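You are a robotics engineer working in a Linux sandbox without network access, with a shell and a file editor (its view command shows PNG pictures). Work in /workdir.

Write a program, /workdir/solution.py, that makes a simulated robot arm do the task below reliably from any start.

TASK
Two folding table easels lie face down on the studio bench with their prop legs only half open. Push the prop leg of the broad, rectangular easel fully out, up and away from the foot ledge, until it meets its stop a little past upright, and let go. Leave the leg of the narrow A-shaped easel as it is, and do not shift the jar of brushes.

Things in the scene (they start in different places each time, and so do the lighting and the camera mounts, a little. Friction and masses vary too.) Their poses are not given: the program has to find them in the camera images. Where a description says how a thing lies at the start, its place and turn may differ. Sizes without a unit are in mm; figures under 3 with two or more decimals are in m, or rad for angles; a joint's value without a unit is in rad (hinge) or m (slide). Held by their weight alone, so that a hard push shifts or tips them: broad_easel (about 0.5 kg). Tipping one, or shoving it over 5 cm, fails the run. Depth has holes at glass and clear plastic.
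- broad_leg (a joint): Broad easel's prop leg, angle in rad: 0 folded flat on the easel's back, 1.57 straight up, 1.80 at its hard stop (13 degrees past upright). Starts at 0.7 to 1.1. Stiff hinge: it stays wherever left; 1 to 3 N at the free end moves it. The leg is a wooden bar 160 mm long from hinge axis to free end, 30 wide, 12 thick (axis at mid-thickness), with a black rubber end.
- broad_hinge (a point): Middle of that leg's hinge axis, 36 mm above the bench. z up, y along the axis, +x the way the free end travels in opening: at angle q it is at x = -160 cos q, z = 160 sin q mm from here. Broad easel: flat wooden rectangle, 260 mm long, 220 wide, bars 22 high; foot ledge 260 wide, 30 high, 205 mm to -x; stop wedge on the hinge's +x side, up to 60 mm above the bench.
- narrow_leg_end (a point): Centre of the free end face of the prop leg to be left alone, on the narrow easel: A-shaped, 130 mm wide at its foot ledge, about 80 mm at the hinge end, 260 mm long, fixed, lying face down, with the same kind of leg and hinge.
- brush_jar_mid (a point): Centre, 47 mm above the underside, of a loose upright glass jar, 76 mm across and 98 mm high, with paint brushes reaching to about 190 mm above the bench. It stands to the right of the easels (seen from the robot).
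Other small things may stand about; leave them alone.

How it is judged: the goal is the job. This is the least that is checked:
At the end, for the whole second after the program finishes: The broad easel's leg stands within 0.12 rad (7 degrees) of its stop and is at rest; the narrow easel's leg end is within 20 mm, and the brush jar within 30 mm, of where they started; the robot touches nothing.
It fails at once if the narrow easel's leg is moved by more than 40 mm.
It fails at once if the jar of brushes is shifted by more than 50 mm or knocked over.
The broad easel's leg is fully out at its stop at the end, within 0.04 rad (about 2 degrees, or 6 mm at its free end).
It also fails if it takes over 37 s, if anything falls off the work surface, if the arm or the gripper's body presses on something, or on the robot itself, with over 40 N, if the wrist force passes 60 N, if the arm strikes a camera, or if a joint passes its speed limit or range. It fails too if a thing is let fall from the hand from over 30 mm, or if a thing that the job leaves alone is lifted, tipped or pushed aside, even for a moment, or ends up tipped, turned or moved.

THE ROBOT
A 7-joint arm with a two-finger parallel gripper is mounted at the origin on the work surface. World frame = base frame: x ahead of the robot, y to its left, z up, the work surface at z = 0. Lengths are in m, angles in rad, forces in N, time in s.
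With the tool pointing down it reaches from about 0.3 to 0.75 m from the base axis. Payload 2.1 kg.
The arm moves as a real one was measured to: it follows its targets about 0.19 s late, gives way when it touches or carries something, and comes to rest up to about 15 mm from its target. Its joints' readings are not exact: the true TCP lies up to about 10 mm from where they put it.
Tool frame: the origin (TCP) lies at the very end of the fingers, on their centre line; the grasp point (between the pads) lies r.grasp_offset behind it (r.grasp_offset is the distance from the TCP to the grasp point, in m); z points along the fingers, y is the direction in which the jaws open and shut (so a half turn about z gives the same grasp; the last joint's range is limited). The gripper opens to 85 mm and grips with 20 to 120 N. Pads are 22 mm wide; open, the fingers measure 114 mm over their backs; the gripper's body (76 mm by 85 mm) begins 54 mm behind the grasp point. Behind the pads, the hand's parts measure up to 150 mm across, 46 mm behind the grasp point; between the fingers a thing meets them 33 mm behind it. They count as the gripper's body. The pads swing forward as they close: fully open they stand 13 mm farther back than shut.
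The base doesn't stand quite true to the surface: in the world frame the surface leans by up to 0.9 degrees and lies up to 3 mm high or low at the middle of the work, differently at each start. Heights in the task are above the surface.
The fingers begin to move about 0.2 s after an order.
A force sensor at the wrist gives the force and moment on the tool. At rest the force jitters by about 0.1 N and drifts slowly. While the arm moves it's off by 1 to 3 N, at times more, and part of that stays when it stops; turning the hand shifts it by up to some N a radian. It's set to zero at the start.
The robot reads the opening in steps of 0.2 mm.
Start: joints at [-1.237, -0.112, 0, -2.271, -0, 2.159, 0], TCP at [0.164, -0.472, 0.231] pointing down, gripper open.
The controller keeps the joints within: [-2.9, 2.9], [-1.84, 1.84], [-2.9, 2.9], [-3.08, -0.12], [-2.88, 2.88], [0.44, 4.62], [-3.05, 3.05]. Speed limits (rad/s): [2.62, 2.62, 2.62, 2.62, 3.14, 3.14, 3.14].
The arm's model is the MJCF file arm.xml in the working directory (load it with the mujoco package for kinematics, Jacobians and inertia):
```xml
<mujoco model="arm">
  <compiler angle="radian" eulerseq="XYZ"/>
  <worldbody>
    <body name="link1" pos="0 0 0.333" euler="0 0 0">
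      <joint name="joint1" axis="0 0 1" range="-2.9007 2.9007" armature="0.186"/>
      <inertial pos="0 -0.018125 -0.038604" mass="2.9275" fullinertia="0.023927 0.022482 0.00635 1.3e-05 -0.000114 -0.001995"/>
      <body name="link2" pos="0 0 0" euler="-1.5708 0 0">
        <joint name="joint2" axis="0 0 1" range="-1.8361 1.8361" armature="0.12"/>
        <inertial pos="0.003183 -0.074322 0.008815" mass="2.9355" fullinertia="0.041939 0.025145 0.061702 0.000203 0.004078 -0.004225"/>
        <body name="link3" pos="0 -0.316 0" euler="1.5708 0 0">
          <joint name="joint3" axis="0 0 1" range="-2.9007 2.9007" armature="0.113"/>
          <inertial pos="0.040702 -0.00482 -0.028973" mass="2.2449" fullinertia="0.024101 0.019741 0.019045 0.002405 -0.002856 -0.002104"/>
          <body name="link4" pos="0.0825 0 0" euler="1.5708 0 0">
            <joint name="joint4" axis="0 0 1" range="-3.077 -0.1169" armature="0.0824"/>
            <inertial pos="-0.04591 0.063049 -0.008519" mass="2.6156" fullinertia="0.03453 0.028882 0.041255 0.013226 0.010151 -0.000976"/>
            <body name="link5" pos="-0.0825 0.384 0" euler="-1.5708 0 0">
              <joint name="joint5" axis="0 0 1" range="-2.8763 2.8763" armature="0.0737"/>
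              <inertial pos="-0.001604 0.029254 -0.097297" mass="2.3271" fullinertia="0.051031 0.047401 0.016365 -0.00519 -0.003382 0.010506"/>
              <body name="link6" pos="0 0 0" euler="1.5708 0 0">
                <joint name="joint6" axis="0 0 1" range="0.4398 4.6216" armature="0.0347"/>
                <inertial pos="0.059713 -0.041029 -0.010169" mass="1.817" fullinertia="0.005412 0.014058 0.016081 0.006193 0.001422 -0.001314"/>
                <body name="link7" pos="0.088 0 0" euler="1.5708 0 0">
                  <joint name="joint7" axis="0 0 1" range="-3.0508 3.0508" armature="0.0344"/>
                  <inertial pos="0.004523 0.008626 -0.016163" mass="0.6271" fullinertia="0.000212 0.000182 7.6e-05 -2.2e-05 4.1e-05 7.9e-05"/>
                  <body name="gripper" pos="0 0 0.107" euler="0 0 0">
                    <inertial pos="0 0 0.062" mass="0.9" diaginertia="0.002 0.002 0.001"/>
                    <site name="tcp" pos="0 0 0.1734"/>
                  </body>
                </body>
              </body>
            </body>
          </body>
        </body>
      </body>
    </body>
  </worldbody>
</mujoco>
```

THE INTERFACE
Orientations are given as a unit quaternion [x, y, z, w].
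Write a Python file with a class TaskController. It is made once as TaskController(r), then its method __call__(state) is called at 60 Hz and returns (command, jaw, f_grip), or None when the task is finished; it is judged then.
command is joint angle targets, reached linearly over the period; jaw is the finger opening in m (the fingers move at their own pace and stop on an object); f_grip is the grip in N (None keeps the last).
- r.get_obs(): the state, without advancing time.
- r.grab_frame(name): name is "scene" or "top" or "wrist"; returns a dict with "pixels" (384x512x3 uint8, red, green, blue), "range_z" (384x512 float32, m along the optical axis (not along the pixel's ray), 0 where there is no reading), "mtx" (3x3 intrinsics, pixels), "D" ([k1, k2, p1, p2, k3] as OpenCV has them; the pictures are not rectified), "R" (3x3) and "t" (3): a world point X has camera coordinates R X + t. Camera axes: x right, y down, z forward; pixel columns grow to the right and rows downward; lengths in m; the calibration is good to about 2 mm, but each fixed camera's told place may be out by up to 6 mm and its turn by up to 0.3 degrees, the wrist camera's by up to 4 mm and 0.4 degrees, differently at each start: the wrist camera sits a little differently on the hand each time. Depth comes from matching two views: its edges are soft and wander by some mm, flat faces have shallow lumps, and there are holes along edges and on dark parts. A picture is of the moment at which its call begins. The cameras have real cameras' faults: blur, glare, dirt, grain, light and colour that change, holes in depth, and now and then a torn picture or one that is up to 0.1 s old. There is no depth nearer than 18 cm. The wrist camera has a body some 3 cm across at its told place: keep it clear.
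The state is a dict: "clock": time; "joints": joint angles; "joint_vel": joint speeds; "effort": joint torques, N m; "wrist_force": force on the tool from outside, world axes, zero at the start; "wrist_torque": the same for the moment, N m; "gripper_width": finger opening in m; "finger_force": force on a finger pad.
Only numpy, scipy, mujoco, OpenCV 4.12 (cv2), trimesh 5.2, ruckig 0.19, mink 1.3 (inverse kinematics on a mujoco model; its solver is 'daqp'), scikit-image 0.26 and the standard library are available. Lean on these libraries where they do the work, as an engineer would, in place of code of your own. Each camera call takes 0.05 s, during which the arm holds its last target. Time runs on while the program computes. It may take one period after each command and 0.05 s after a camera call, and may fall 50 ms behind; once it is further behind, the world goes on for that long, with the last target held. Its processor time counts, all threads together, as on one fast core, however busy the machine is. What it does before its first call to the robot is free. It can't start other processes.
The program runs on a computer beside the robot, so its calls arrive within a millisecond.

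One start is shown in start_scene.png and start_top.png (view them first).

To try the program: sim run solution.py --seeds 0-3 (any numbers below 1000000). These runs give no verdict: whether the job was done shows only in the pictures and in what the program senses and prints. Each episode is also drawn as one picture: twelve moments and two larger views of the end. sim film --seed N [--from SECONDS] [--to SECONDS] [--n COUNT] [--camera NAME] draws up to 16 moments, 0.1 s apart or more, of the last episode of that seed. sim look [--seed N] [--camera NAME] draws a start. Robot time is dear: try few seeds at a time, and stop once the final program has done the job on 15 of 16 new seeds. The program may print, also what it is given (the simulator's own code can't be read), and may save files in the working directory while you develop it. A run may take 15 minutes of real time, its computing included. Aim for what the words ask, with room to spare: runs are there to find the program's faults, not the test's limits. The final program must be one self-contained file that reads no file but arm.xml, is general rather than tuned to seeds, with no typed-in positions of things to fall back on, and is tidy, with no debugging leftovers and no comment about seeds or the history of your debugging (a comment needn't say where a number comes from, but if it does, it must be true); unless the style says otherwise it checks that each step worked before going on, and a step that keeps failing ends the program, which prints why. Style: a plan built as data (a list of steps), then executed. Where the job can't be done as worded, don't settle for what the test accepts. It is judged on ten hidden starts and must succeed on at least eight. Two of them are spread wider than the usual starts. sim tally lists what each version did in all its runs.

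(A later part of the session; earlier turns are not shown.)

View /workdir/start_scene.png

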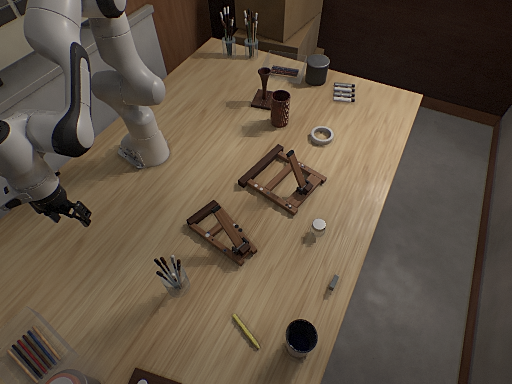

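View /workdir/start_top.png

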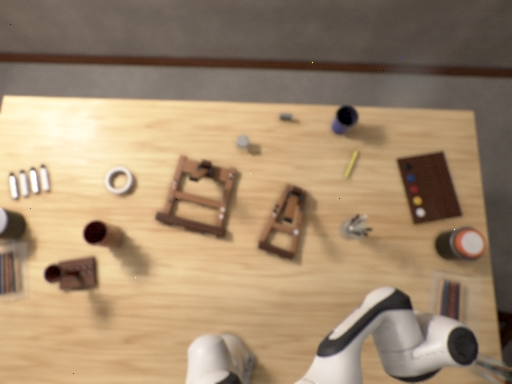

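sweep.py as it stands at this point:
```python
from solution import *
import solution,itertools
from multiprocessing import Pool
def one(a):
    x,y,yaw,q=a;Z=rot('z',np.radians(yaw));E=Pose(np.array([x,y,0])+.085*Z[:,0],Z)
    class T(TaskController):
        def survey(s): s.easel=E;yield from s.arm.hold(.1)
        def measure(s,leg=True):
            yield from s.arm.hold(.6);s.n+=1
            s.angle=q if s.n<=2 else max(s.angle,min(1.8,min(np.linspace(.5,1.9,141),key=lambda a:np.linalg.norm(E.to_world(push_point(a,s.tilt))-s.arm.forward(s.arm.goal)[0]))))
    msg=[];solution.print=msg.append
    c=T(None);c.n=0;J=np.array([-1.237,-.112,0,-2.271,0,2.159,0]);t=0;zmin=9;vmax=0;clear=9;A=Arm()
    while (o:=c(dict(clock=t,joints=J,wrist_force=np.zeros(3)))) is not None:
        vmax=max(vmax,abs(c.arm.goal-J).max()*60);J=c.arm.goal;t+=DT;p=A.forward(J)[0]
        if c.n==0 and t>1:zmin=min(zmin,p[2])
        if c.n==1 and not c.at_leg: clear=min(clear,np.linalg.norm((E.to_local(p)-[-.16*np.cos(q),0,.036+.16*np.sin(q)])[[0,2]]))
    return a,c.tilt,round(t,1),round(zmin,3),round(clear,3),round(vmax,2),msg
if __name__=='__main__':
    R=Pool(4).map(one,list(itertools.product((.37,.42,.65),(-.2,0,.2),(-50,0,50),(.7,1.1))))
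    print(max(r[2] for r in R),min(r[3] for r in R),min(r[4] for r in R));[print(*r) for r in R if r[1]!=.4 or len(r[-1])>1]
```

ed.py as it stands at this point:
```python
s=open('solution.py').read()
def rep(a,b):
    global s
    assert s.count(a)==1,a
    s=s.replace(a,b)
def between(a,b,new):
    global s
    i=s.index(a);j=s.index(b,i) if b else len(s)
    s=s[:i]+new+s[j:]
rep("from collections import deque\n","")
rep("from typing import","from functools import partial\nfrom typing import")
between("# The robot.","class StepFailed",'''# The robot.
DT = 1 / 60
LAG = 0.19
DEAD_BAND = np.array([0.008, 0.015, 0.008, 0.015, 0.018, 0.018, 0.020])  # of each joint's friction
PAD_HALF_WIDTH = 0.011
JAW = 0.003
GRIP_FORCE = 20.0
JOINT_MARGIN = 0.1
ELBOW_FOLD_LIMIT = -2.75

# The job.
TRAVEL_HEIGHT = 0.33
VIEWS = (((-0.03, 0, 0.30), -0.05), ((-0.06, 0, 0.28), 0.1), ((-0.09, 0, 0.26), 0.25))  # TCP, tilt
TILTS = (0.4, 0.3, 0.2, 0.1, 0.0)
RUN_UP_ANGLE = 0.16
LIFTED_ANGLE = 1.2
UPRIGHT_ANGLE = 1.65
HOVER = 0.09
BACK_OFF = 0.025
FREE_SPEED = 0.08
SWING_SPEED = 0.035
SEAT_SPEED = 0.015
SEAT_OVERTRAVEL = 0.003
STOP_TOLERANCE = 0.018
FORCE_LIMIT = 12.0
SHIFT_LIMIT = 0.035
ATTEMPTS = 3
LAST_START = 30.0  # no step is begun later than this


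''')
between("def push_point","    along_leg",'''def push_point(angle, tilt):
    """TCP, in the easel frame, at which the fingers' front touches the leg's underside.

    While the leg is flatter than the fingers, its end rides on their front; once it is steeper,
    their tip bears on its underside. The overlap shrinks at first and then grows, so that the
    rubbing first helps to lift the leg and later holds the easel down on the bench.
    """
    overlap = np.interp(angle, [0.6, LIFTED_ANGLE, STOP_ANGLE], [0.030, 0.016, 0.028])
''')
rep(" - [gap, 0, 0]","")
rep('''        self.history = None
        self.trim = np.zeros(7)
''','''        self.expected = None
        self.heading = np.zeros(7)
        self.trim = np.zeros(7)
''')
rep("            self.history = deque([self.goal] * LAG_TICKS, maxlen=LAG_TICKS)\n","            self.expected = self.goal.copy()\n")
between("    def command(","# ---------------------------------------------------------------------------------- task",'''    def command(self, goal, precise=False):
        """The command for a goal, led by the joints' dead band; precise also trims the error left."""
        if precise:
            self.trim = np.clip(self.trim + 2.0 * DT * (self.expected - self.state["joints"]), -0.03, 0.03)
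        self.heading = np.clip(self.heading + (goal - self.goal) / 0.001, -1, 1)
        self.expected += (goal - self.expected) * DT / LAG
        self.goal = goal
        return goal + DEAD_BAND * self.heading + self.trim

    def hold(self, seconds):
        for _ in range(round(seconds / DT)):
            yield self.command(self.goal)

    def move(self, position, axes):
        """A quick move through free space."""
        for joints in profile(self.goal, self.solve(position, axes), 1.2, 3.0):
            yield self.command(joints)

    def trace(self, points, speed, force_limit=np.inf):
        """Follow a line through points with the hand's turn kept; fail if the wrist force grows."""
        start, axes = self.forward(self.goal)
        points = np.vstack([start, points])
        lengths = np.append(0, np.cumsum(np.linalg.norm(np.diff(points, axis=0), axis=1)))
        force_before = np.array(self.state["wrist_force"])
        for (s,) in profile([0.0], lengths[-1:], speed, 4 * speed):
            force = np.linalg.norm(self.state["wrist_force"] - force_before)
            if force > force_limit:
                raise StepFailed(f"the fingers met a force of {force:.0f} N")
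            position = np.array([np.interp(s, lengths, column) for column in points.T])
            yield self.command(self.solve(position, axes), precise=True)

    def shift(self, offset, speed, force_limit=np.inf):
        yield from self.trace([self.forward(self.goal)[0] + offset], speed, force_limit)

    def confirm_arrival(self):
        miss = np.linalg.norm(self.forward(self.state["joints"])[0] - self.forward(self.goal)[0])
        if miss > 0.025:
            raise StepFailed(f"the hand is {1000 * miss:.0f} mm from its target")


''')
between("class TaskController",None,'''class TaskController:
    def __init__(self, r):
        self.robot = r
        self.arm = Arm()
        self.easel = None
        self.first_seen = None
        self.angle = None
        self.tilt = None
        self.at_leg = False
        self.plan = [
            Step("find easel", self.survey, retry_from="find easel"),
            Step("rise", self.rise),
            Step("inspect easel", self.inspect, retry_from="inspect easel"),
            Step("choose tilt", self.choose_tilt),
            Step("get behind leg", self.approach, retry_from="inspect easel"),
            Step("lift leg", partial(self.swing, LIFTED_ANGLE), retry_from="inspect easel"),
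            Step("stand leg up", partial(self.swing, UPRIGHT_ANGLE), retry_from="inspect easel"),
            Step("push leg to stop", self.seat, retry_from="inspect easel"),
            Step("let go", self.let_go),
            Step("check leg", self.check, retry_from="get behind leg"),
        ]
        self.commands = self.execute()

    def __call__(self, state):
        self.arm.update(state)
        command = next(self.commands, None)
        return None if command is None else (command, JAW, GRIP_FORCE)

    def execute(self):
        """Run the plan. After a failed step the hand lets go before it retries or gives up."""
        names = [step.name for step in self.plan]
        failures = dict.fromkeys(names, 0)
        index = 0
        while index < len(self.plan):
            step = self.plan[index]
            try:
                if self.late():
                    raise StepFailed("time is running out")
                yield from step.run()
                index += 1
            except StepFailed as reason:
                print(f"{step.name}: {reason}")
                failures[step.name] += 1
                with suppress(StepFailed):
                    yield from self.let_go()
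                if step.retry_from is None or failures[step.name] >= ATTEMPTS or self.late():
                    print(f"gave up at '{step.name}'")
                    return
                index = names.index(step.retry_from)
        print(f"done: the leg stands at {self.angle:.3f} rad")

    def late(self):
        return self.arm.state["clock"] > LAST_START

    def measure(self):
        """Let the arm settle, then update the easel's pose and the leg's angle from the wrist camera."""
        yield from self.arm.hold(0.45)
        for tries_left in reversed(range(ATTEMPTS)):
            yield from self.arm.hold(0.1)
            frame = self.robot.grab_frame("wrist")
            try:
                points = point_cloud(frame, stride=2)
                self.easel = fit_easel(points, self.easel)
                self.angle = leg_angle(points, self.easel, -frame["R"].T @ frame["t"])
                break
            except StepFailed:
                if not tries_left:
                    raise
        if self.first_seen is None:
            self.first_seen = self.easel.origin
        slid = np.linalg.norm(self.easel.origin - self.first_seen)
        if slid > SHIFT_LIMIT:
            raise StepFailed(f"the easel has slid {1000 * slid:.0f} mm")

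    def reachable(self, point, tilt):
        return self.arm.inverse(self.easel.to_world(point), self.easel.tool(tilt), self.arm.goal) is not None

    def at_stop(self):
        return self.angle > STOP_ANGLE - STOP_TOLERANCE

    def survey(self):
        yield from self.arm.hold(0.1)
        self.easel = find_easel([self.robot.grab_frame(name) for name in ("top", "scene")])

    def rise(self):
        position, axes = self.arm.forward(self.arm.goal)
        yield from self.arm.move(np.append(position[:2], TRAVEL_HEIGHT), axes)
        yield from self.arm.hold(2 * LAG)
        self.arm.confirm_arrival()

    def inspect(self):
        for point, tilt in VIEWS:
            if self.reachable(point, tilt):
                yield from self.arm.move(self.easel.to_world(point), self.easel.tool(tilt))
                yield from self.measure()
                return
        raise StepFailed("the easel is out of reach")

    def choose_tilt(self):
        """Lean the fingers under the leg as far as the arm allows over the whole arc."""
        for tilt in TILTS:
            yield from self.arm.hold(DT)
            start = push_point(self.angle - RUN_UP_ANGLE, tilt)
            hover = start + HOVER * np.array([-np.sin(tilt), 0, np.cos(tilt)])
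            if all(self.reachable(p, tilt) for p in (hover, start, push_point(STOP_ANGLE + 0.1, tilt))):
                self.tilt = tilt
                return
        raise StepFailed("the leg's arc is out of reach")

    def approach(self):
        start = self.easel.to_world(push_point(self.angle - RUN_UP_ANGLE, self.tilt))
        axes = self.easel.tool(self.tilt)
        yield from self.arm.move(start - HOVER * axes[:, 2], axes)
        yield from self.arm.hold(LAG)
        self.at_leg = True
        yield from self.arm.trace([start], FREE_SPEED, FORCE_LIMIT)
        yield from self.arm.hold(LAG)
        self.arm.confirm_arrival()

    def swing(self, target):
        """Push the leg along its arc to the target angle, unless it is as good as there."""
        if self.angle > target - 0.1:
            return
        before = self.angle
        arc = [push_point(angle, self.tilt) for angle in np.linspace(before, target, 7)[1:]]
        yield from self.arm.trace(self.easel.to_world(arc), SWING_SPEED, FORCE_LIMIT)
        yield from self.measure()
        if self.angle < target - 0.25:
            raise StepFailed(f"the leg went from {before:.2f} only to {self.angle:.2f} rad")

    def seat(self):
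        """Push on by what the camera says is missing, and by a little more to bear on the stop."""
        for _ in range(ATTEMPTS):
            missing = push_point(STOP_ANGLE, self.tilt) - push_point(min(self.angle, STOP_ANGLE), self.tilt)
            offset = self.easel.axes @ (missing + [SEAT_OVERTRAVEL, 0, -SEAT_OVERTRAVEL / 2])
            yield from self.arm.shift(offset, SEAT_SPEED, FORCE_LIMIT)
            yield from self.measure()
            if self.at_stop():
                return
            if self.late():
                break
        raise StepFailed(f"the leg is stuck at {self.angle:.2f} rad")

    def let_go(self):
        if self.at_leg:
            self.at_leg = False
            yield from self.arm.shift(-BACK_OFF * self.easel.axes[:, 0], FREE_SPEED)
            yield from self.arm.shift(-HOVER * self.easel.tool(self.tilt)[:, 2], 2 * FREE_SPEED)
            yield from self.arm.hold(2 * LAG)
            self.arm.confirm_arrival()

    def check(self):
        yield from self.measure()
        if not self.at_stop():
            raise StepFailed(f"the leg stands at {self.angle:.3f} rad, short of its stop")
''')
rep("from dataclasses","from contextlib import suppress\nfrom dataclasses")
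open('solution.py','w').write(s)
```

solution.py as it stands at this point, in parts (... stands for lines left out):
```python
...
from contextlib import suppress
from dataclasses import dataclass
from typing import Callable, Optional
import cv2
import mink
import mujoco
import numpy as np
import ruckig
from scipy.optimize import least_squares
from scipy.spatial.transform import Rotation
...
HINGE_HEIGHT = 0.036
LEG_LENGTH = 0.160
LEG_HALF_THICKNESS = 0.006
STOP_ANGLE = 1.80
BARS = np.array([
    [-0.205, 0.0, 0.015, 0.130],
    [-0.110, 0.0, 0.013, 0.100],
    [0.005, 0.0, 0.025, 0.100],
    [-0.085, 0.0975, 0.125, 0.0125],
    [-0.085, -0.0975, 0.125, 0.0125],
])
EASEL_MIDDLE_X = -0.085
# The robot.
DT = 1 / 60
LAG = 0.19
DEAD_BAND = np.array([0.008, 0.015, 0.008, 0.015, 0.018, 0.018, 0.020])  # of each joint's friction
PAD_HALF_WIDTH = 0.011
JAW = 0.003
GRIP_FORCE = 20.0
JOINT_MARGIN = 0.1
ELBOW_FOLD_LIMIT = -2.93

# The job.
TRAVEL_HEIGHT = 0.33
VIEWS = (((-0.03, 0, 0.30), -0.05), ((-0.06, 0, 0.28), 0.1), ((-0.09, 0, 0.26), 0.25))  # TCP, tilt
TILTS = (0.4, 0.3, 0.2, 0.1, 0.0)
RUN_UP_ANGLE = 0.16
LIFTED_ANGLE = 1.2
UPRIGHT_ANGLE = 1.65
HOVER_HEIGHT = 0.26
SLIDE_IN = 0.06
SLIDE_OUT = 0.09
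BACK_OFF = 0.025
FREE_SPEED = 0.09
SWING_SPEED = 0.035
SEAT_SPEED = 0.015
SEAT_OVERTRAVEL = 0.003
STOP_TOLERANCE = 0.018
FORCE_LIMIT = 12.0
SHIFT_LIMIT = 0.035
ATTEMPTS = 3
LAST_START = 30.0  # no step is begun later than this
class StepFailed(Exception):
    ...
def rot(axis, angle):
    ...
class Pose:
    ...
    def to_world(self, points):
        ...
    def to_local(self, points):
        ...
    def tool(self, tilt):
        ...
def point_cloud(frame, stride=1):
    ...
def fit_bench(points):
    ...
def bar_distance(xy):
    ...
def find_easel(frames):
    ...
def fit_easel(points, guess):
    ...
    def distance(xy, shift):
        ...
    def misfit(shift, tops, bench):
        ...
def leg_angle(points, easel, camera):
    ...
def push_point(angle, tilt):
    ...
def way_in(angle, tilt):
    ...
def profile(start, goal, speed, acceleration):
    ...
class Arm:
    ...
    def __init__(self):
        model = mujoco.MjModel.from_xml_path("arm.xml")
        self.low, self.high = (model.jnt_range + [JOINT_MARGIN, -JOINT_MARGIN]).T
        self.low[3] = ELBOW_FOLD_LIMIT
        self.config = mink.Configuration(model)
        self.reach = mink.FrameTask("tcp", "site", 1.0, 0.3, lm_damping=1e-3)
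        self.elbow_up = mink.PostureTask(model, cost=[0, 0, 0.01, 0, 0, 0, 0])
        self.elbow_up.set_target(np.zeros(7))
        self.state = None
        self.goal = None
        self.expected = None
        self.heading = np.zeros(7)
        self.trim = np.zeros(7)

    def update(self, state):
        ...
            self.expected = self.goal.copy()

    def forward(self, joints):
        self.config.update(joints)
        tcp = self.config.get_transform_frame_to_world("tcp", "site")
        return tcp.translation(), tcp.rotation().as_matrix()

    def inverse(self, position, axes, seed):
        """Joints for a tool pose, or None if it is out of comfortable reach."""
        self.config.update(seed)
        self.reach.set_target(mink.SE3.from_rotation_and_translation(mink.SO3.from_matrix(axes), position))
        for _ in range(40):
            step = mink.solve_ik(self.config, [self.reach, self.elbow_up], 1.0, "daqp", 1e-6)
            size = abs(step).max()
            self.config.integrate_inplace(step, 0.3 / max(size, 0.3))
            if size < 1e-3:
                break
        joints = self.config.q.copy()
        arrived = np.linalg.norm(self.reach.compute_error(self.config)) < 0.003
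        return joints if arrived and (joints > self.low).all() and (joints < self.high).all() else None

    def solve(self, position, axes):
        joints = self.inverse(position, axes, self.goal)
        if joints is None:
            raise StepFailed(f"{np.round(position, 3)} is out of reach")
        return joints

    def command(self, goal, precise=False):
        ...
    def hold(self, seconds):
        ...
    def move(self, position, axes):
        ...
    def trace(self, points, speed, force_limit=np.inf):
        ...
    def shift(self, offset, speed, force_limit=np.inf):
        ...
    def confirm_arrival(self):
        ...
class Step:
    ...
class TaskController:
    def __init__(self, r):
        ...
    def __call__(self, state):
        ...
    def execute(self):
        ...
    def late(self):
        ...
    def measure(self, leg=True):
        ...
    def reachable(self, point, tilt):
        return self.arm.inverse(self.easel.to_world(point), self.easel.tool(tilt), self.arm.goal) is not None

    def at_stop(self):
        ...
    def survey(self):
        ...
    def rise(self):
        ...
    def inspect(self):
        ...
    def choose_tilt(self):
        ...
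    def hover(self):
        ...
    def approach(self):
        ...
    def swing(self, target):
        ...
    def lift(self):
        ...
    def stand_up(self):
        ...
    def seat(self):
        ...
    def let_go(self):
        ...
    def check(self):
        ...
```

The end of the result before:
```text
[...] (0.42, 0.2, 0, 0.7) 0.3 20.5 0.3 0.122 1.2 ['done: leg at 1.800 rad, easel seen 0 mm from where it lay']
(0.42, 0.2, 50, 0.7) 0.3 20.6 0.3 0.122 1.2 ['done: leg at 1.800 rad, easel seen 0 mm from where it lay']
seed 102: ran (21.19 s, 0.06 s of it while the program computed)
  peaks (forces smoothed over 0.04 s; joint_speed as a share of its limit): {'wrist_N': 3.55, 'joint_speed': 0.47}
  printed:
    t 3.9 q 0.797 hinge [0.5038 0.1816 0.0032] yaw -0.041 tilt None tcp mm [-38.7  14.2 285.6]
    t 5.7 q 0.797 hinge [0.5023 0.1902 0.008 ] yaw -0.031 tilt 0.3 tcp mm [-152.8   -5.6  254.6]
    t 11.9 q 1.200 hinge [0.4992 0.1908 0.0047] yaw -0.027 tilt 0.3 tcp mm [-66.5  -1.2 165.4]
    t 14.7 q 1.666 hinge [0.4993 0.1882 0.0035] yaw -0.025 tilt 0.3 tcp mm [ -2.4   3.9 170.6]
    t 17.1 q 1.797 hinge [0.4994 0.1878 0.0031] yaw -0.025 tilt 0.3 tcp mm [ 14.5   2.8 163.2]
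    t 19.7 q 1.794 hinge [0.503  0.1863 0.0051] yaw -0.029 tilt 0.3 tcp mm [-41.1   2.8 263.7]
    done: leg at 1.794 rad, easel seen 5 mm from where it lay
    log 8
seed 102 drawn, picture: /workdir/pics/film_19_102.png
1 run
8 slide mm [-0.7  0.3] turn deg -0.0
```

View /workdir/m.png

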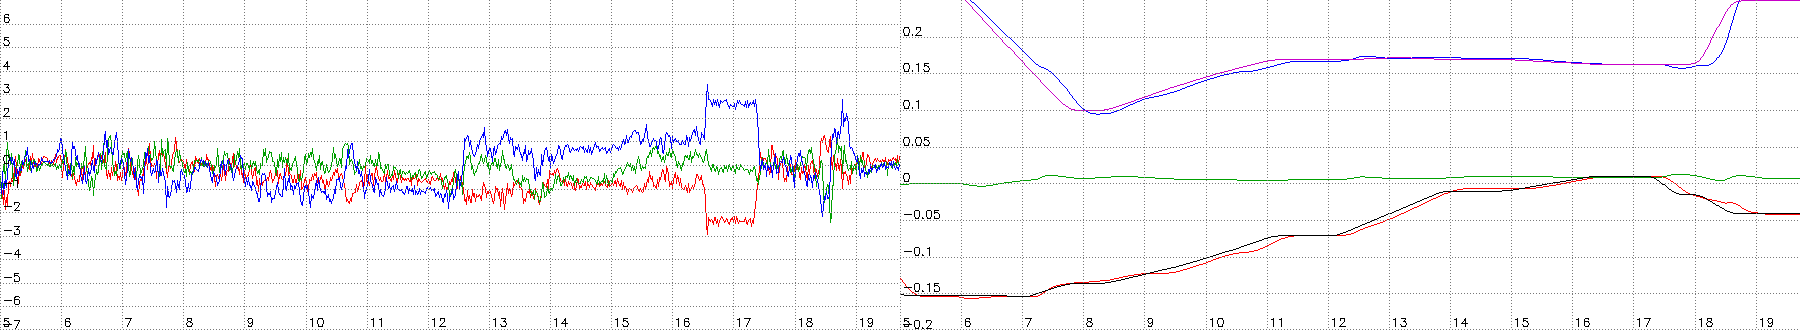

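```bash
cd /workdir; cat > ed5.py <<'E'
exec(open('ed.py').read().split('rep("from collections')[0])
rep("JOINT_MARGIN = 0.1\nELBOW_FOLD_LIMIT = -2.93\n","JOINT_MARGIN = 0.08\nPLANNING_MARGIN = 0.15  # wider, to leave room for later corrections\n")
rep('''(model.jnt_range + [JOINT_MARGIN, -JOINT_MARGIN]).T
        self.low[3] = ELBOW_FOLD_LIMIT
''','model.jnt_range.T\n')
rep('''axes, seed):
        """Joints for a tool pose, or None if it is out of comfortable reach."""
        self.config.update(seed)''','''axes, margin):
        """Joints for a tool pose, at least margin from their limits, or None if there are none."""
        self.config.update(self.goal)''')
rep("and (joints > self.low).all() and (joints < self.high).all() else","and np.minimum(joints - self.low, self.high - joints).min() > margin else")
rep("self.inverse(position, axes, self.goal)","self.inverse(position, axes, JOINT_MARGIN)")
rep("self.easel.tool(tilt), self.arm.goal)","self.easel.tool(tilt), PLANNING_MARGIN)")
open('solution.py','w').write(s)
E
python3 ed5.py; OMP_NUM_THREADS=1 python3 sweep.py | grep -v done; sim film --seed 102 --from 7.5 --to 9 --n 2 --camera scene; sim run solution.py --seeds 200-207
```

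```bash
cd /workdir; sed -n '1,65p;190,500p' solution.py
```

```text
20.9 0.3 0.068
(0.37, 0, -50, 0.7) None 3.4 0.3 0.186 1.2 ["choose tilt: the leg's arc is out of reach", "gave up at 'choose tilt'"]
(0.37, 0, 0, 0.7) None 3.5 0.3 0.186 1.2 ["choose tilt: the leg's arc is out of reach", "gave up at 'choose tilt'"]
(0.37, 0, 50, 0.7) None 3.7 0.3 0.186 1.2 ["choose tilt: the leg's arc is out of reach", "gave up at 'choose tilt'"]
picture: /workdir/pics/part_0_102.png
seed 200: ran (21.02 s, 0.23 s of it while the program computed)
  peaks (forces smoothed over 0.04 s; joint_speed as a share of its limit): {'wrist_N': 3.18, 'joint_speed': 0.47}
  printed:
    done: leg at 1.798 rad, easel seen 5 mm from where it lay
seed 201: ran (19.55 s, 0.23 s of it while the program computed)
  peaks (forces smoothed over 0.04 s; joint_speed as a share of its limit): {'wrist_N': 3.49, 'joint_speed': 0.47}
  printed:
    done: leg at 1.796 rad, easel seen 3 mm from where it lay
seed 202: ran (19.5 s, 0.22 s of it while the program computed)
  peaks (forces smoothed over 0.04 s; joint_speed as a share of its limit): {'wrist_N': 2.96, 'joint_speed': 0.47}
  printed:
    done: leg at 1.798 rad, easel seen 4 mm from where it lay
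seed 203: ran (19.58 s, 0.23 s of it while the program computed)
  peaks (forces smoothed over 0.04 s; joint_speed as a share of its limit): {'wrist_N': 3.48, 'joint_speed': 0.47}
  printed:
    done: leg at 1.798 rad, easel seen 2 mm from where it lay
seed 204: ran (19.9 s, 0.22 s of it while the program computed)
  peaks (forces smoothed over 0.04 s; joint_speed as a share of its limit): {'wrist_N': 3.58, 'joint_speed': 0.47}
  printed:
    done: leg at 1.796 rad, easel seen 4 mm from where it lay
seed 205: ran (19.73 s, 0.25 s of it while the program computed)
  peaks (forces smoothed over 0.04 s; joint_speed as a share of its limit): {'wrist_N': 3.57, 'joint_speed': 0.47}
  printed:
    done: leg at 1.794 rad, easel seen 3 mm from where it lay
seed 206: ran (19.76 s, 0.21 s of it while the program computed)
  peaks (forces smoothed over 0.04 s; joint_speed as a share of its limit): {'wrist_N': 3.1, 'joint_speed': 0.47}
  printed:
    done: leg at 1.797 rad, easel seen 4 mm from where it lay
seed 207: ran (19.22 s, 0.08 s of it while the program computed)
  peaks (forces smoothed over 0.04 s; joint_speed as a share of its limit): {'wrist_N': 2.5, 'joint_speed': 0.47}
  printed:
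    done: leg at 1.794 rad, easel seen 2 mm from where it lay
seed 200 drawn, picture: /workdir/pics/film_27_200.png
seed 201 drawn, picture: /workdir/pics/film_27_201.png
seed 202 drawn, picture: /workdir/pics/film_27_202.png
seed 203 drawn, picture: /workdir/pics/film_27_203.png
seed 204 drawn, picture: /workdir/pics/film_27_204.png
seed 205 drawn, picture: /workdir/pics/film_27_205.png
seed 206 drawn, picture: /workdir/pics/film_27_206.png
seed 207 drawn, picture: /workdir/pics/film_27_207.png
8 run
```

```text
"""Push the prop leg of the broad easel out to its stop.

The fixed cameras find the easel and the wrist camera measures it. The shut fingers then
swing the leg along its arc, the angle still missing is measured, and only that much more
is pushed, because the easel is loose and would slide or tip under a blind push.

Easel frame: origin on the bench under the middle of the hinge, x the way the leg opens,
y along the hinge, z normal to the bench.
"""
from contextlib import suppress
from dataclasses import dataclass
from typing import Callable, Optional

import cv2
import mink
import mujoco
import numpy as np
import ruckig
from scipy.optimize import least_squares
from scipy.spatial.transform import Rotation

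cv2.setNumThreads(1)

# The easel. Bars are (centre x, centre y, half length in x, half length in y).
HINGE_HEIGHT = 0.036
LEG_LENGTH = 0.160
LEG_HALF_THICKNESS = 0.006
STOP_ANGLE = 1.80
BARS = np.array([
    [-0.205, 0.0, 0.015, 0.130],
    [-0.110, 0.0, 0.013, 0.100],
    [0.005, 0.0, 0.025, 0.100],
    [-0.085, 0.0975, 0.125, 0.0125],
    [-0.085, -0.0975, 0.125, 0.0125],
])
EASEL_MIDDLE_X = -0.085

# The robot.
DT = 1 / 60
LAG = 0.19
DEAD_BAND = np.array([0.008, 0.015, 0.008, 0.015, 0.018, 0.018, 0.020])  # of each joint's friction
PAD_HALF_WIDTH = 0.011
JAW = 0.003
GRIP_FORCE = 20.0
JOINT_MARGIN = 0.08
PLANNING_MARGIN = 0.15  # wider, to leave room for later corrections

# The job.
TRAVEL_HEIGHT = 0.33
VIEWS = (((-0.03, 0, 0.30), -0.05), ((-0.06, 0, 0.28), 0.1), ((-0.09, 0, 0.26), 0.25))  # TCP, tilt
TILTS = (0.4, 0.3, 0.2, 0.1, 0.0)
RUN_UP_ANGLE = 0.16
LIFTED_ANGLE = 1.2
UPRIGHT_ANGLE = 1.65
HOVER_HEIGHT = 0.26
SLIDE_IN = 0.06
SLIDE_OUT = 0.09
BACK_OFF = 0.025
FREE_SPEED = 0.09
SWING_SPEED = 0.035
SEAT_SPEED = 0.015
SEAT_OVERTRAVEL = 0.003
STOP_TOLERANCE = 0.018
FORCE_LIMIT = 12.0
SHIFT_LIMIT = 0.035
        raise StepFailed("the wrist camera's picture does not fit the broad easel")
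    return Pose(level.to_world([*shift[:2], 0.0]), level.axes @ rot("z", shift[2]))


def leg_angle(points, easel, camera):
    """The leg's angle, from the points on whichever face is turned to the camera."""
    x, y, z = (easel.to_local(points) - [0, 0, HINGE_HEIGHT]).T
    radius, bearing = np.hypot(x, z), np.arctan2(z, -x)
    on_leg = ((abs(y) < 0.009) & (radius > 0.06) & (radius < LEG_LENGTH + 0.005)
              & (bearing > 0.3) & (bearing < STOP_ANGLE + 0.3))
    if on_leg.sum() < 20:
        raise StepFailed("the leg is not in the wrist camera's view")
    radius, bearing = radius[on_leg], bearing[on_leg]
    cx, _, cz = easel.to_local(camera) - [0, 0, HINGE_HEIGHT]
    side = np.sign(np.arctan2(cz, -cx) - np.median(bearing))
    return float(np.median(bearing - side * np.arcsin(LEG_HALF_THICKNESS / radius)))


# -------------------------------------------------------------------------------- motion

def push_point(angle, tilt):
    """TCP, in the easel frame, at which the fingers' front touches the leg's underside.

    While the leg is flatter than the fingers, its end rides on their front; once it is steeper,
    their tip bears on its underside. The overlap shrinks at first and then grows, so that the
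    rubbing first helps to lift the leg and later holds the easel down on the bench.
    """
    overlap = np.interp(angle, [0.6, LIFTED_ANGLE, STOP_ANGLE], [0.030, 0.016, 0.028])
    along_leg = np.array([-np.cos(angle), 0, np.sin(angle)])
    opening = np.array([np.sin(angle), 0, np.cos(angle)])
    edge = [0, 0, HINGE_HEIGHT] + LEG_LENGTH * along_leg - LEG_HALF_THICKNESS * opening
    slope = max(angle, np.pi / 2 - tilt)
    tip = edge + overlap * np.array([np.cos(slope), 0, -np.sin(slope)])
    return tip - PAD_HALF_WIDTH * np.array([np.cos(tilt), 0, np.sin(tilt)])


def way_in(angle, tilt):
    """TCP waypoints, in the easel frame, from above the leg down to a run-up behind its end."""
    start = push_point(angle - RUN_UP_ANGLE, tilt)
    slant = start + SLIDE_IN * np.array([-np.sin(tilt), 0, np.cos(tilt)])
    return [np.array([slant[0], 0, HOVER_HEIGHT]), slant, start]


def profile(start, goal, speed, acceleration):
    """Jerk-limited samples, one per period, from start to goal."""
    n = len(start)
    request = ruckig.InputParameter(n)
    request.current_position, request.target_position = list(start), list(goal)
    request.max_velocity = [speed] * n
    request.max_acceleration = [acceleration] * n
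    request.max_jerk = [6 * acceleration] * n
    trajectory = ruckig.Trajectory(n)
    ruckig.Ruckig(n).calculate(request, trajectory)
    times = np.minimum(np.arange(DT, trajectory.duration + DT, DT), trajectory.duration)
    return [np.array(trajectory.at_time(t)[0]) for t in times]


class Arm:
    """Kinematics, and moves as generators of one joint command per period."""

    def __init__(self):
        model = mujoco.MjModel.from_xml_path("arm.xml")
        self.low, self.high = model.jnt_range.T
        self.config = mink.Configuration(model)
        self.reach = mink.FrameTask("tcp", "site", 1.0, 0.3, lm_damping=1e-3)
        self.elbow_up = mink.PostureTask(model, cost=[0, 0, 0.01, 0, 0, 0, 0])
        self.elbow_up.set_target(np.zeros(7))
        self.state = None
        self.goal = None
        self.expected = None
        self.heading = np.zeros(7)
        self.trim = np.zeros(7)

    def update(self, state):
        self.state = state
        if self.goal is None:
            self.goal = np.array(state["joints"])
            self.expected = self.goal.copy()

    def forward(self, joints):
        self.config.update(joints)
        tcp = self.config.get_transform_frame_to_world("tcp", "site")
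        return tcp.translation(), tcp.rotation().as_matrix()

    def inverse(self, position, axes, margin):
        """Joints for a tool pose, at least margin from their limits, or None if there are none."""
        self.config.update(self.goal)
        self.reach.set_target(mink.SE3.from_rotation_and_translation(mink.SO3.from_matrix(axes), position))
        for _ in range(40):
            step = mink.solve_ik(self.config, [self.reach, self.elbow_up], 1.0, "daqp", 1e-6)
            size = abs(step).max()
            self.config.integrate_inplace(step, 0.3 / max(size, 0.3))
            if size < 1e-3:
                break
        joints = self.config.q.copy()
        arrived = np.linalg.norm(self.reach.compute_error(self.config)) < 0.003
        return joints if arrived and np.minimum(joints - self.low, self.high - joints).min() > margin else None

    def solve(self, position, axes):
        joints = self.inverse(position, axes, JOINT_MARGIN)
        if joints is None:
            raise StepFailed(f"{np.round(position, 3)} is out of reach")
        return joints

    def command(self, goal, precise=False):
        """The command for a goal, led by the joints' dead band; precise also trims the error left."""
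        if precise:
            self.trim = np.clip(self.trim + 2.0 * DT * (self.expected - self.state["joints"]), -0.03, 0.03)
        self.heading = np.clip(self.heading + (goal - self.goal) / 0.001, -1, 1)
        self.expected += (goal - self.expected) * DT / LAG
        self.goal = goal
        return goal + DEAD_BAND * self.heading + self.trim

    def hold(self, seconds):
        for _ in range(round(seconds / DT)):
            yield self.command(self.goal)

    def move(self, position, axes):
        """A quick move through free space."""
        for joints in profile(self.goal, self.solve(position, axes), 1.2, 3.0):
            yield self.command(joints)

    def trace(self, points, speed, force_limit=np.inf):
        """Follow a line through points with the hand's turn kept; fail if the wrist force grows."""
        start, axes = self.forward(self.goal)
        points = np.vstack([start, points])
        lengths = np.append(0, np.cumsum(np.linalg.norm(np.diff(points, axis=0), axis=1)))
        force_before = np.array(self.state["wrist_force"])
        for (s,) in profile([0.0], lengths[-1:], speed, 4 * speed):
            force = np.linalg.norm(self.state["wrist_force"] - force_before)
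            if force > force_limit:
                raise StepFailed(f"the fingers met a force of {force:.0f} N")
            position = np.array([np.interp(s, lengths, column) for column in points.T])
            yield self.command(self.solve(position, axes), precise=True)

    def shift(self, offset, speed, force_limit=np.inf):
        yield from self.trace([self.forward(self.goal)[0] + offset], speed, force_limit)

    def confirm_arrival(self):
        miss = np.linalg.norm(self.forward(self.state["joints"])[0] - self.forward(self.goal)[0])
        if miss > 0.025:
            raise StepFailed(f"the hand is {1000 * miss:.0f} mm from its target")


# ---------------------------------------------------------------------------------- task

@dataclass
class Step:
    """One entry of the plan. If it fails, the plan goes on from the step named by retry_from."""
    name: str
    run: Callable
    retry_from: Optional[str] = None


class TaskController:
    def __init__(self, r):
        self.robot = r
        self.arm = Arm()
        self.easel = None
        self.untouched_at = None
        self.slid = 0.0
        self.angle = None
        self.tilt = None
        self.at_leg = False
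        self.plan = [
            Step("find easel", self.survey, retry_from="find easel"),
            Step("rise", self.rise),
            Step("inspect easel", self.inspect, retry_from="inspect easel"),
            Step("choose tilt", self.choose_tilt),
            Step("hover", self.hover, retry_from="inspect easel"),
            Step("get behind leg", self.approach, retry_from="inspect easel"),
            Step("lift leg", self.lift, retry_from="inspect easel"),
            Step("stand leg up", self.stand_up, retry_from="inspect easel"),
            Step("push leg to stop", self.seat, retry_from="inspect easel"),
            Step("let go", self.let_go),
            Step("check leg", self.check, retry_from="hover"),
        ]
        self.commands = self.execute()

    def __call__(self, state):
        self.arm.update(state)
        command = next(self.commands, None)
        return None if command is None else (command, JAW, GRIP_FORCE)

    def execute(self):
        """Run the plan. After a failed step the hand lets go before it retries or gives up."""
        names = [step.name for step in self.plan]
        failures = dict.fromkeys(names, 0)
        index = 0
        while index < len(self.plan):
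            step = self.plan[index]
            try:
                if self.late():
                    raise StepFailed("time is running out")
                yield from step.run()
                index += 1
            except StepFailed as reason:
                print(f"{step.name}: {reason}")
                failures[step.name] += 1
                with suppress(StepFailed):
                    yield from self.let_go()
                if step.retry_from is None or failures[step.name] >= ATTEMPTS or self.late():
                    print(f"gave up at '{step.name}'")
                    return
                index = names.index(step.retry_from)
        print(f"done: leg at {self.angle:.3f} rad, easel seen {1000 * self.slid:.0f} mm from where it lay")

    def late(self):
        return self.arm.state["clock"] > LAST_START

    def measure(self, leg=True):
        """Let the arm settle, then update the easel's pose and the leg's angle from the wrist camera."""
        yield from self.arm.hold(0.45)
        for tries_left in reversed(range(ATTEMPTS)):
            yield from self.arm.hold(0.1)
            frame = self.robot.grab_frame("wrist")
            try:
                points = point_cloud(frame, stride=2)
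                self.easel = fit_easel(points, self.easel)
                if leg:
                    self.angle = leg_angle(points, self.easel, -frame["R"].T @ frame["t"])
                break
            except StepFailed:
                if not tries_left:
                    raise
        if self.untouched_at is not None:
            self.slid = np.linalg.norm(self.easel.origin - self.untouched_at)
        if self.slid > SHIFT_LIMIT:
            raise StepFailed(f"the easel has slid {1000 * self.slid:.0f} mm")

    def reachable(self, point, tilt):
        return self.arm.inverse(self.easel.to_world(point), self.easel.tool(tilt), PLANNING_MARGIN) is not None

    def at_stop(self):
        return self.angle > STOP_ANGLE - STOP_TOLERANCE

    def survey(self):
        yield from self.arm.hold(0.1)
        self.easel = find_easel([self.robot.grab_frame(name) for name in ("top", "scene")])

    def rise(self):
        position, axes = self.arm.forward(self.arm.goal)
        yield from self.arm.move(np.append(position[:2], TRAVEL_HEIGHT), axes)
        yield from self.arm.hold(2 * LAG)
        self.arm.confirm_arrival()

    def inspect(self):
        for point, tilt in VIEWS:
            if self.reachable(point, tilt):
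                yield from self.arm.move(self.easel.to_world(point), self.easel.tool(tilt))
                yield from self.measure()
                return
        raise StepFailed("the easel is out of reach")

    def choose_tilt(self):
        """Lean the fingers under the leg as far as the arm allows over the whole arc."""
        for tilt in TILTS:
            yield from self.arm.hold(DT)
            points = [*way_in(self.angle, tilt), push_point(STOP_ANGLE + 0.1, tilt)]
            if all(self.reachable(point, tilt) for point in points):
                self.tilt = tilt
                return
        raise StepFailed("the leg's arc is out of reach")

    def hover(self):
        """Measure the easel again in the posture of the push, as the arm's error changes with posture."""
        above = self.easel.to_world(way_in(self.angle, self.tilt)[0])
        yield from self.arm.move(above, self.easel.tool(self.tilt))
        yield from self.measure(leg=False)
        if self.untouched_at is None:
            self.untouched_at = self.easel.origin

    def approach(self):
        descent = self.easel.to_world(way_in(self.angle, self.tilt)[1:])
        self.at_leg = True
        yield from self.arm.trace(descent, FREE_SPEED, FORCE_LIMIT)
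        yield from self.arm.hold(LAG)
        self.arm.confirm_arrival()

    def swing(self, target):
        arc = [push_point(angle, self.tilt) for angle in np.linspace(self.angle, target, 7)[1:]]
        yield from self.arm.trace(self.easel.to_world(arc), SWING_SPEED, FORCE_LIMIT)
        self.angle = target

    def lift(self):
        """The fingers may hide the leg here, so the check is that they arrived and the easel stayed."""
        if self.angle < LIFTED_ANGLE - 0.1:
            yield from self.swing(LIFTED_ANGLE)
            yield from self.measure(leg=False)
            self.arm.confirm_arrival()

    def stand_up(self):
        yield from self.swing(max(self.angle, UPRIGHT_ANGLE))
        yield from self.measure()
        if self.angle < UPRIGHT_ANGLE - 0.2:
            raise StepFailed(f"the leg rose only to {self.angle:.2f} rad")

    def seat(self):
        """Push on by what the camera says is missing, and by a little more to bear on the stop."""
        for _ in range(ATTEMPTS):
            missing = push_point(STOP_ANGLE, self.tilt) - push_point(min(self.angle, STOP_ANGLE), self.tilt)
            offset = self.easel.axes @ (missing + [SEAT_OVERTRAVEL, 0, -SEAT_OVERTRAVEL / 2])
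            yield from self.arm.shift(offset, SEAT_SPEED, FORCE_LIMIT)
            yield from self.measure()
            if self.at_stop():
                return
            if self.late():
                break
        raise StepFailed(f"the leg is stuck at {self.angle:.2f} rad")

    def let_go(self):
```

```bash
cd /workdir; sim run solution.py --seeds 208-215 | grep -v drawn; sim tally; python3 - <<'E'
import cv2,glob,numpy as np
o=[]
for s in range(200,216):
    I=cv2.imread(sorted(glob.glob(f'pics/film_*_{s}.png'))[-1]);a=I[:225,:300];b=I[450:675,900:1200]
    o.append(np.hstack([cv2.resize(x[20:200,70:260],None,fx=1.3,fy=1.3) for x in(a,b)]))
cv2.imwrite('m.png',np.vstack([np.hstack(o[i:i+4]) for i in range(0,16,4)]))
E
```

View /workdir/m.png

View /workdir/pics/part_0_102.png

```text
seed 208: ran (21.88 s, 0.22 s of it while the program computed)
  peaks (forces smoothed over 0.04 s; joint_speed as a share of its limit): {'wrist_N': 3.77, 'joint_speed': 0.47}
  printed:
    done: leg at 1.795 rad, easel seen 2 mm from where it lay
seed 209: ran (20.96 s, 0.26 s of it while the program computed)
  peaks (forces smoothed over 0.04 s; joint_speed as a share of its limit): {'wrist_N': 3.62, 'joint_speed': 0.47}
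  printed:
    done: leg at 1.794 rad, easel seen 1 mm from where it lay
seed 210: ran (20.02 s, 0.26 s of it while the program computed)
  peaks (forces smoothed over 0.04 s; joint_speed as a share of its limit): {'wrist_N': 3.21, 'joint_speed': 0.47}
  printed:
    done: leg at 1.800 rad, easel seen 2 mm from where it lay
seed 211: ran (20.8 s, 0.22 s of it while the program computed)
  peaks (forces smoothed over 0.04 s; joint_speed as a share of its limit): {'wrist_N': 3.21, 'joint_speed': 0.47}
  printed:
    done: leg at 1.796 rad, easel seen 2 mm from where it lay
seed 212: ran (19.34 s, 0.11 s of it while the program computed)
  peaks (forces smoothed over 0.04 s; joint_speed as a share of its limit): {'wrist_N': 2.64, 'joint_speed': 0.47}
  printed:
    done: leg at 1.794 rad, easel seen 3 mm from where it lay
seed 213: ran (21.42 s, 0.17 s of it while the program computed)
  peaks (forces smoothed over 0.04 s; joint_speed as a share of its limit): {'wrist_N': 3.73, 'joint_speed': 0.47}
  printed:
    done: leg at 1.796 rad, easel seen 1 mm from where it lay
seed 214: ran (20.35 s, 0.17 s of it while the program computed)
  peaks (forces smoothed over 0.04 s; joint_speed as a share of its limit): {'wrist_N': 3.57, 'joint_speed': 0.47}
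  printed:
    done: leg at 1.795 rad, easel seen 2 mm from where it lay
seed 215: ran (21.26 s, 0.17 s of it while the program computed)
  peaks (forces smoothed over 0.04 s; joint_speed as a share of its limit): {'wrist_N': 2.98, 'joint_speed': 0.47}
  printed:
    done: leg at 1.797 rad, easel seen 3 mm from where it lay
8 run
version 1, cap.py: 4 runs, on seeds 1-2,5-6; peak wrist force 0 N, highest fall 0 mm, largest shift of a thing to be left alone 0 mm
version 2, exp1.py: 1 runs, on seeds 1; peak wrist force 2 N, highest fall 0 mm, largest shift of a thing to be left alone 0 mm
version 3, dev.py: 1 runs, on seeds 1; peak wrist force 0 N, highest fall 0 mm, largest shift of a thing to be left alone 0 mm
version 4, dev.py: 1 runs, on seeds 1; peak wrist force 4 N, highest fall 0 mm, largest shift of a thing to be left alone 0 mm
version 5, dev.py: 2 runs, on seeds 1-2; peak wrist force 4 N, highest fall 0 mm, largest shift of a thing to be left alone 0 mm
version 6, dev.py: 4 runs, on seeds 3-6; peak wrist force 4 N, highest fall 0 mm, largest shift of a thing to be left alone 0 mm
version 7, solution.py: 4 runs, on seeds 100-103; peak wrist force 4 N, highest fall 0 mm, largest shift of a thing to be left alone 0 mm
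version 8, dev.py: 1 runs, on seeds 102; peak wrist force 3 N, highest fall 0 mm, largest shift of a thing to be left alone 0 mm
version 9, dev.py: 1 runs, on seeds 102; peak wrist force 4 N, highest fall 0 mm, largest shift of a thing to be left alone 0 mm
version 10, solution.py as it stands: 16 runs, on seeds 200-215; peak wrist force 4 N, highest fall 0 mm, largest shift of a thing to be left alone 0 mm
```

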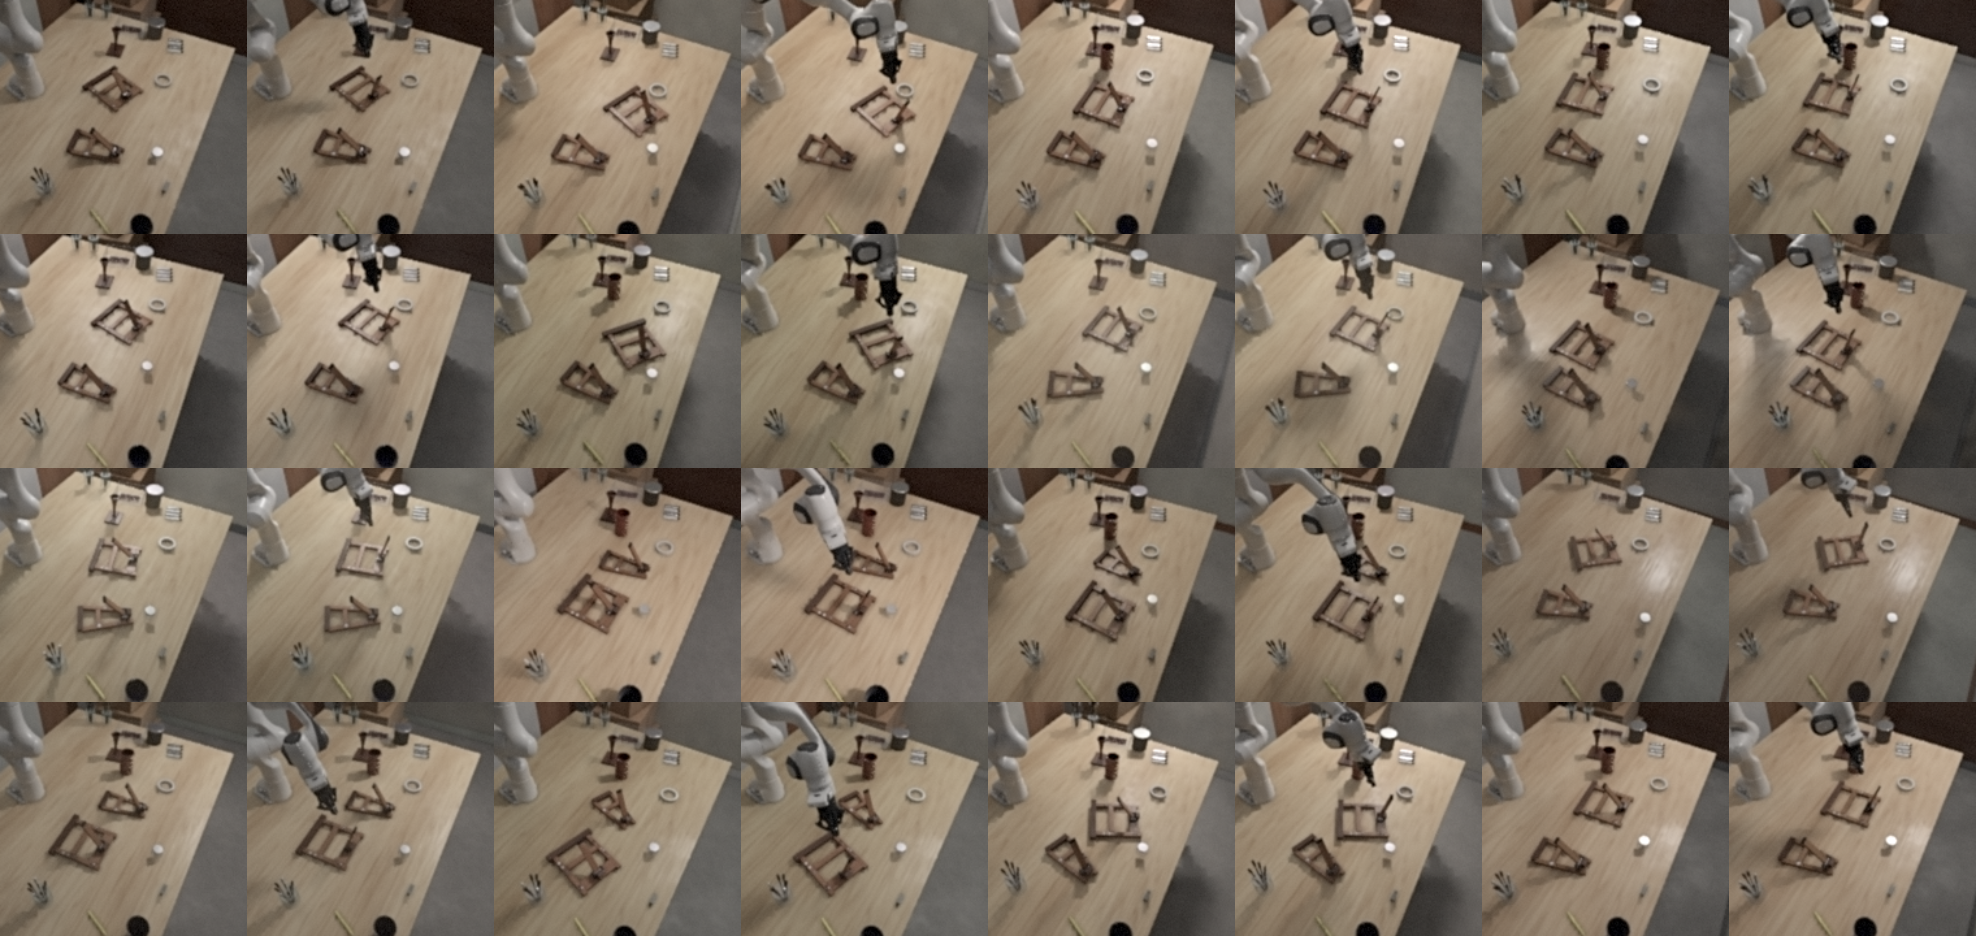

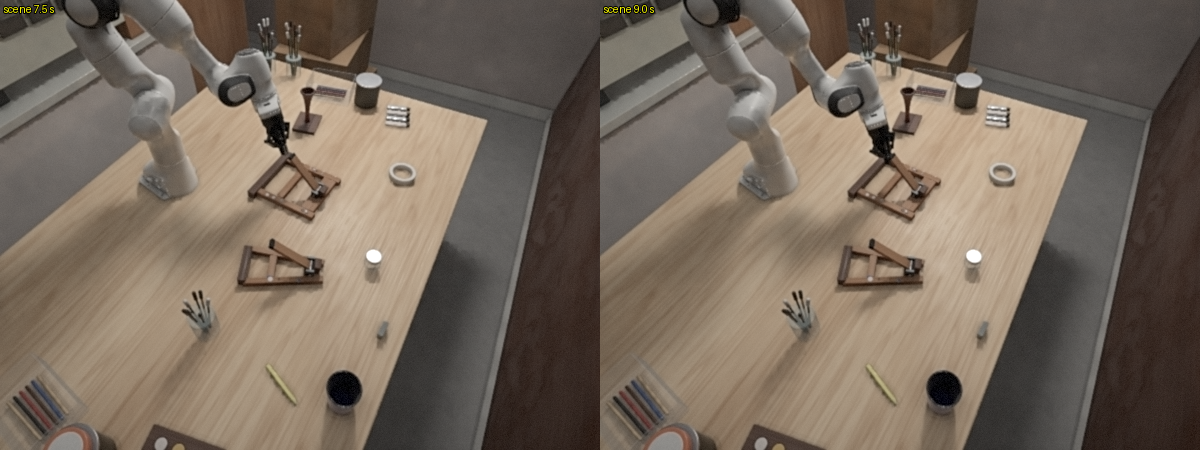

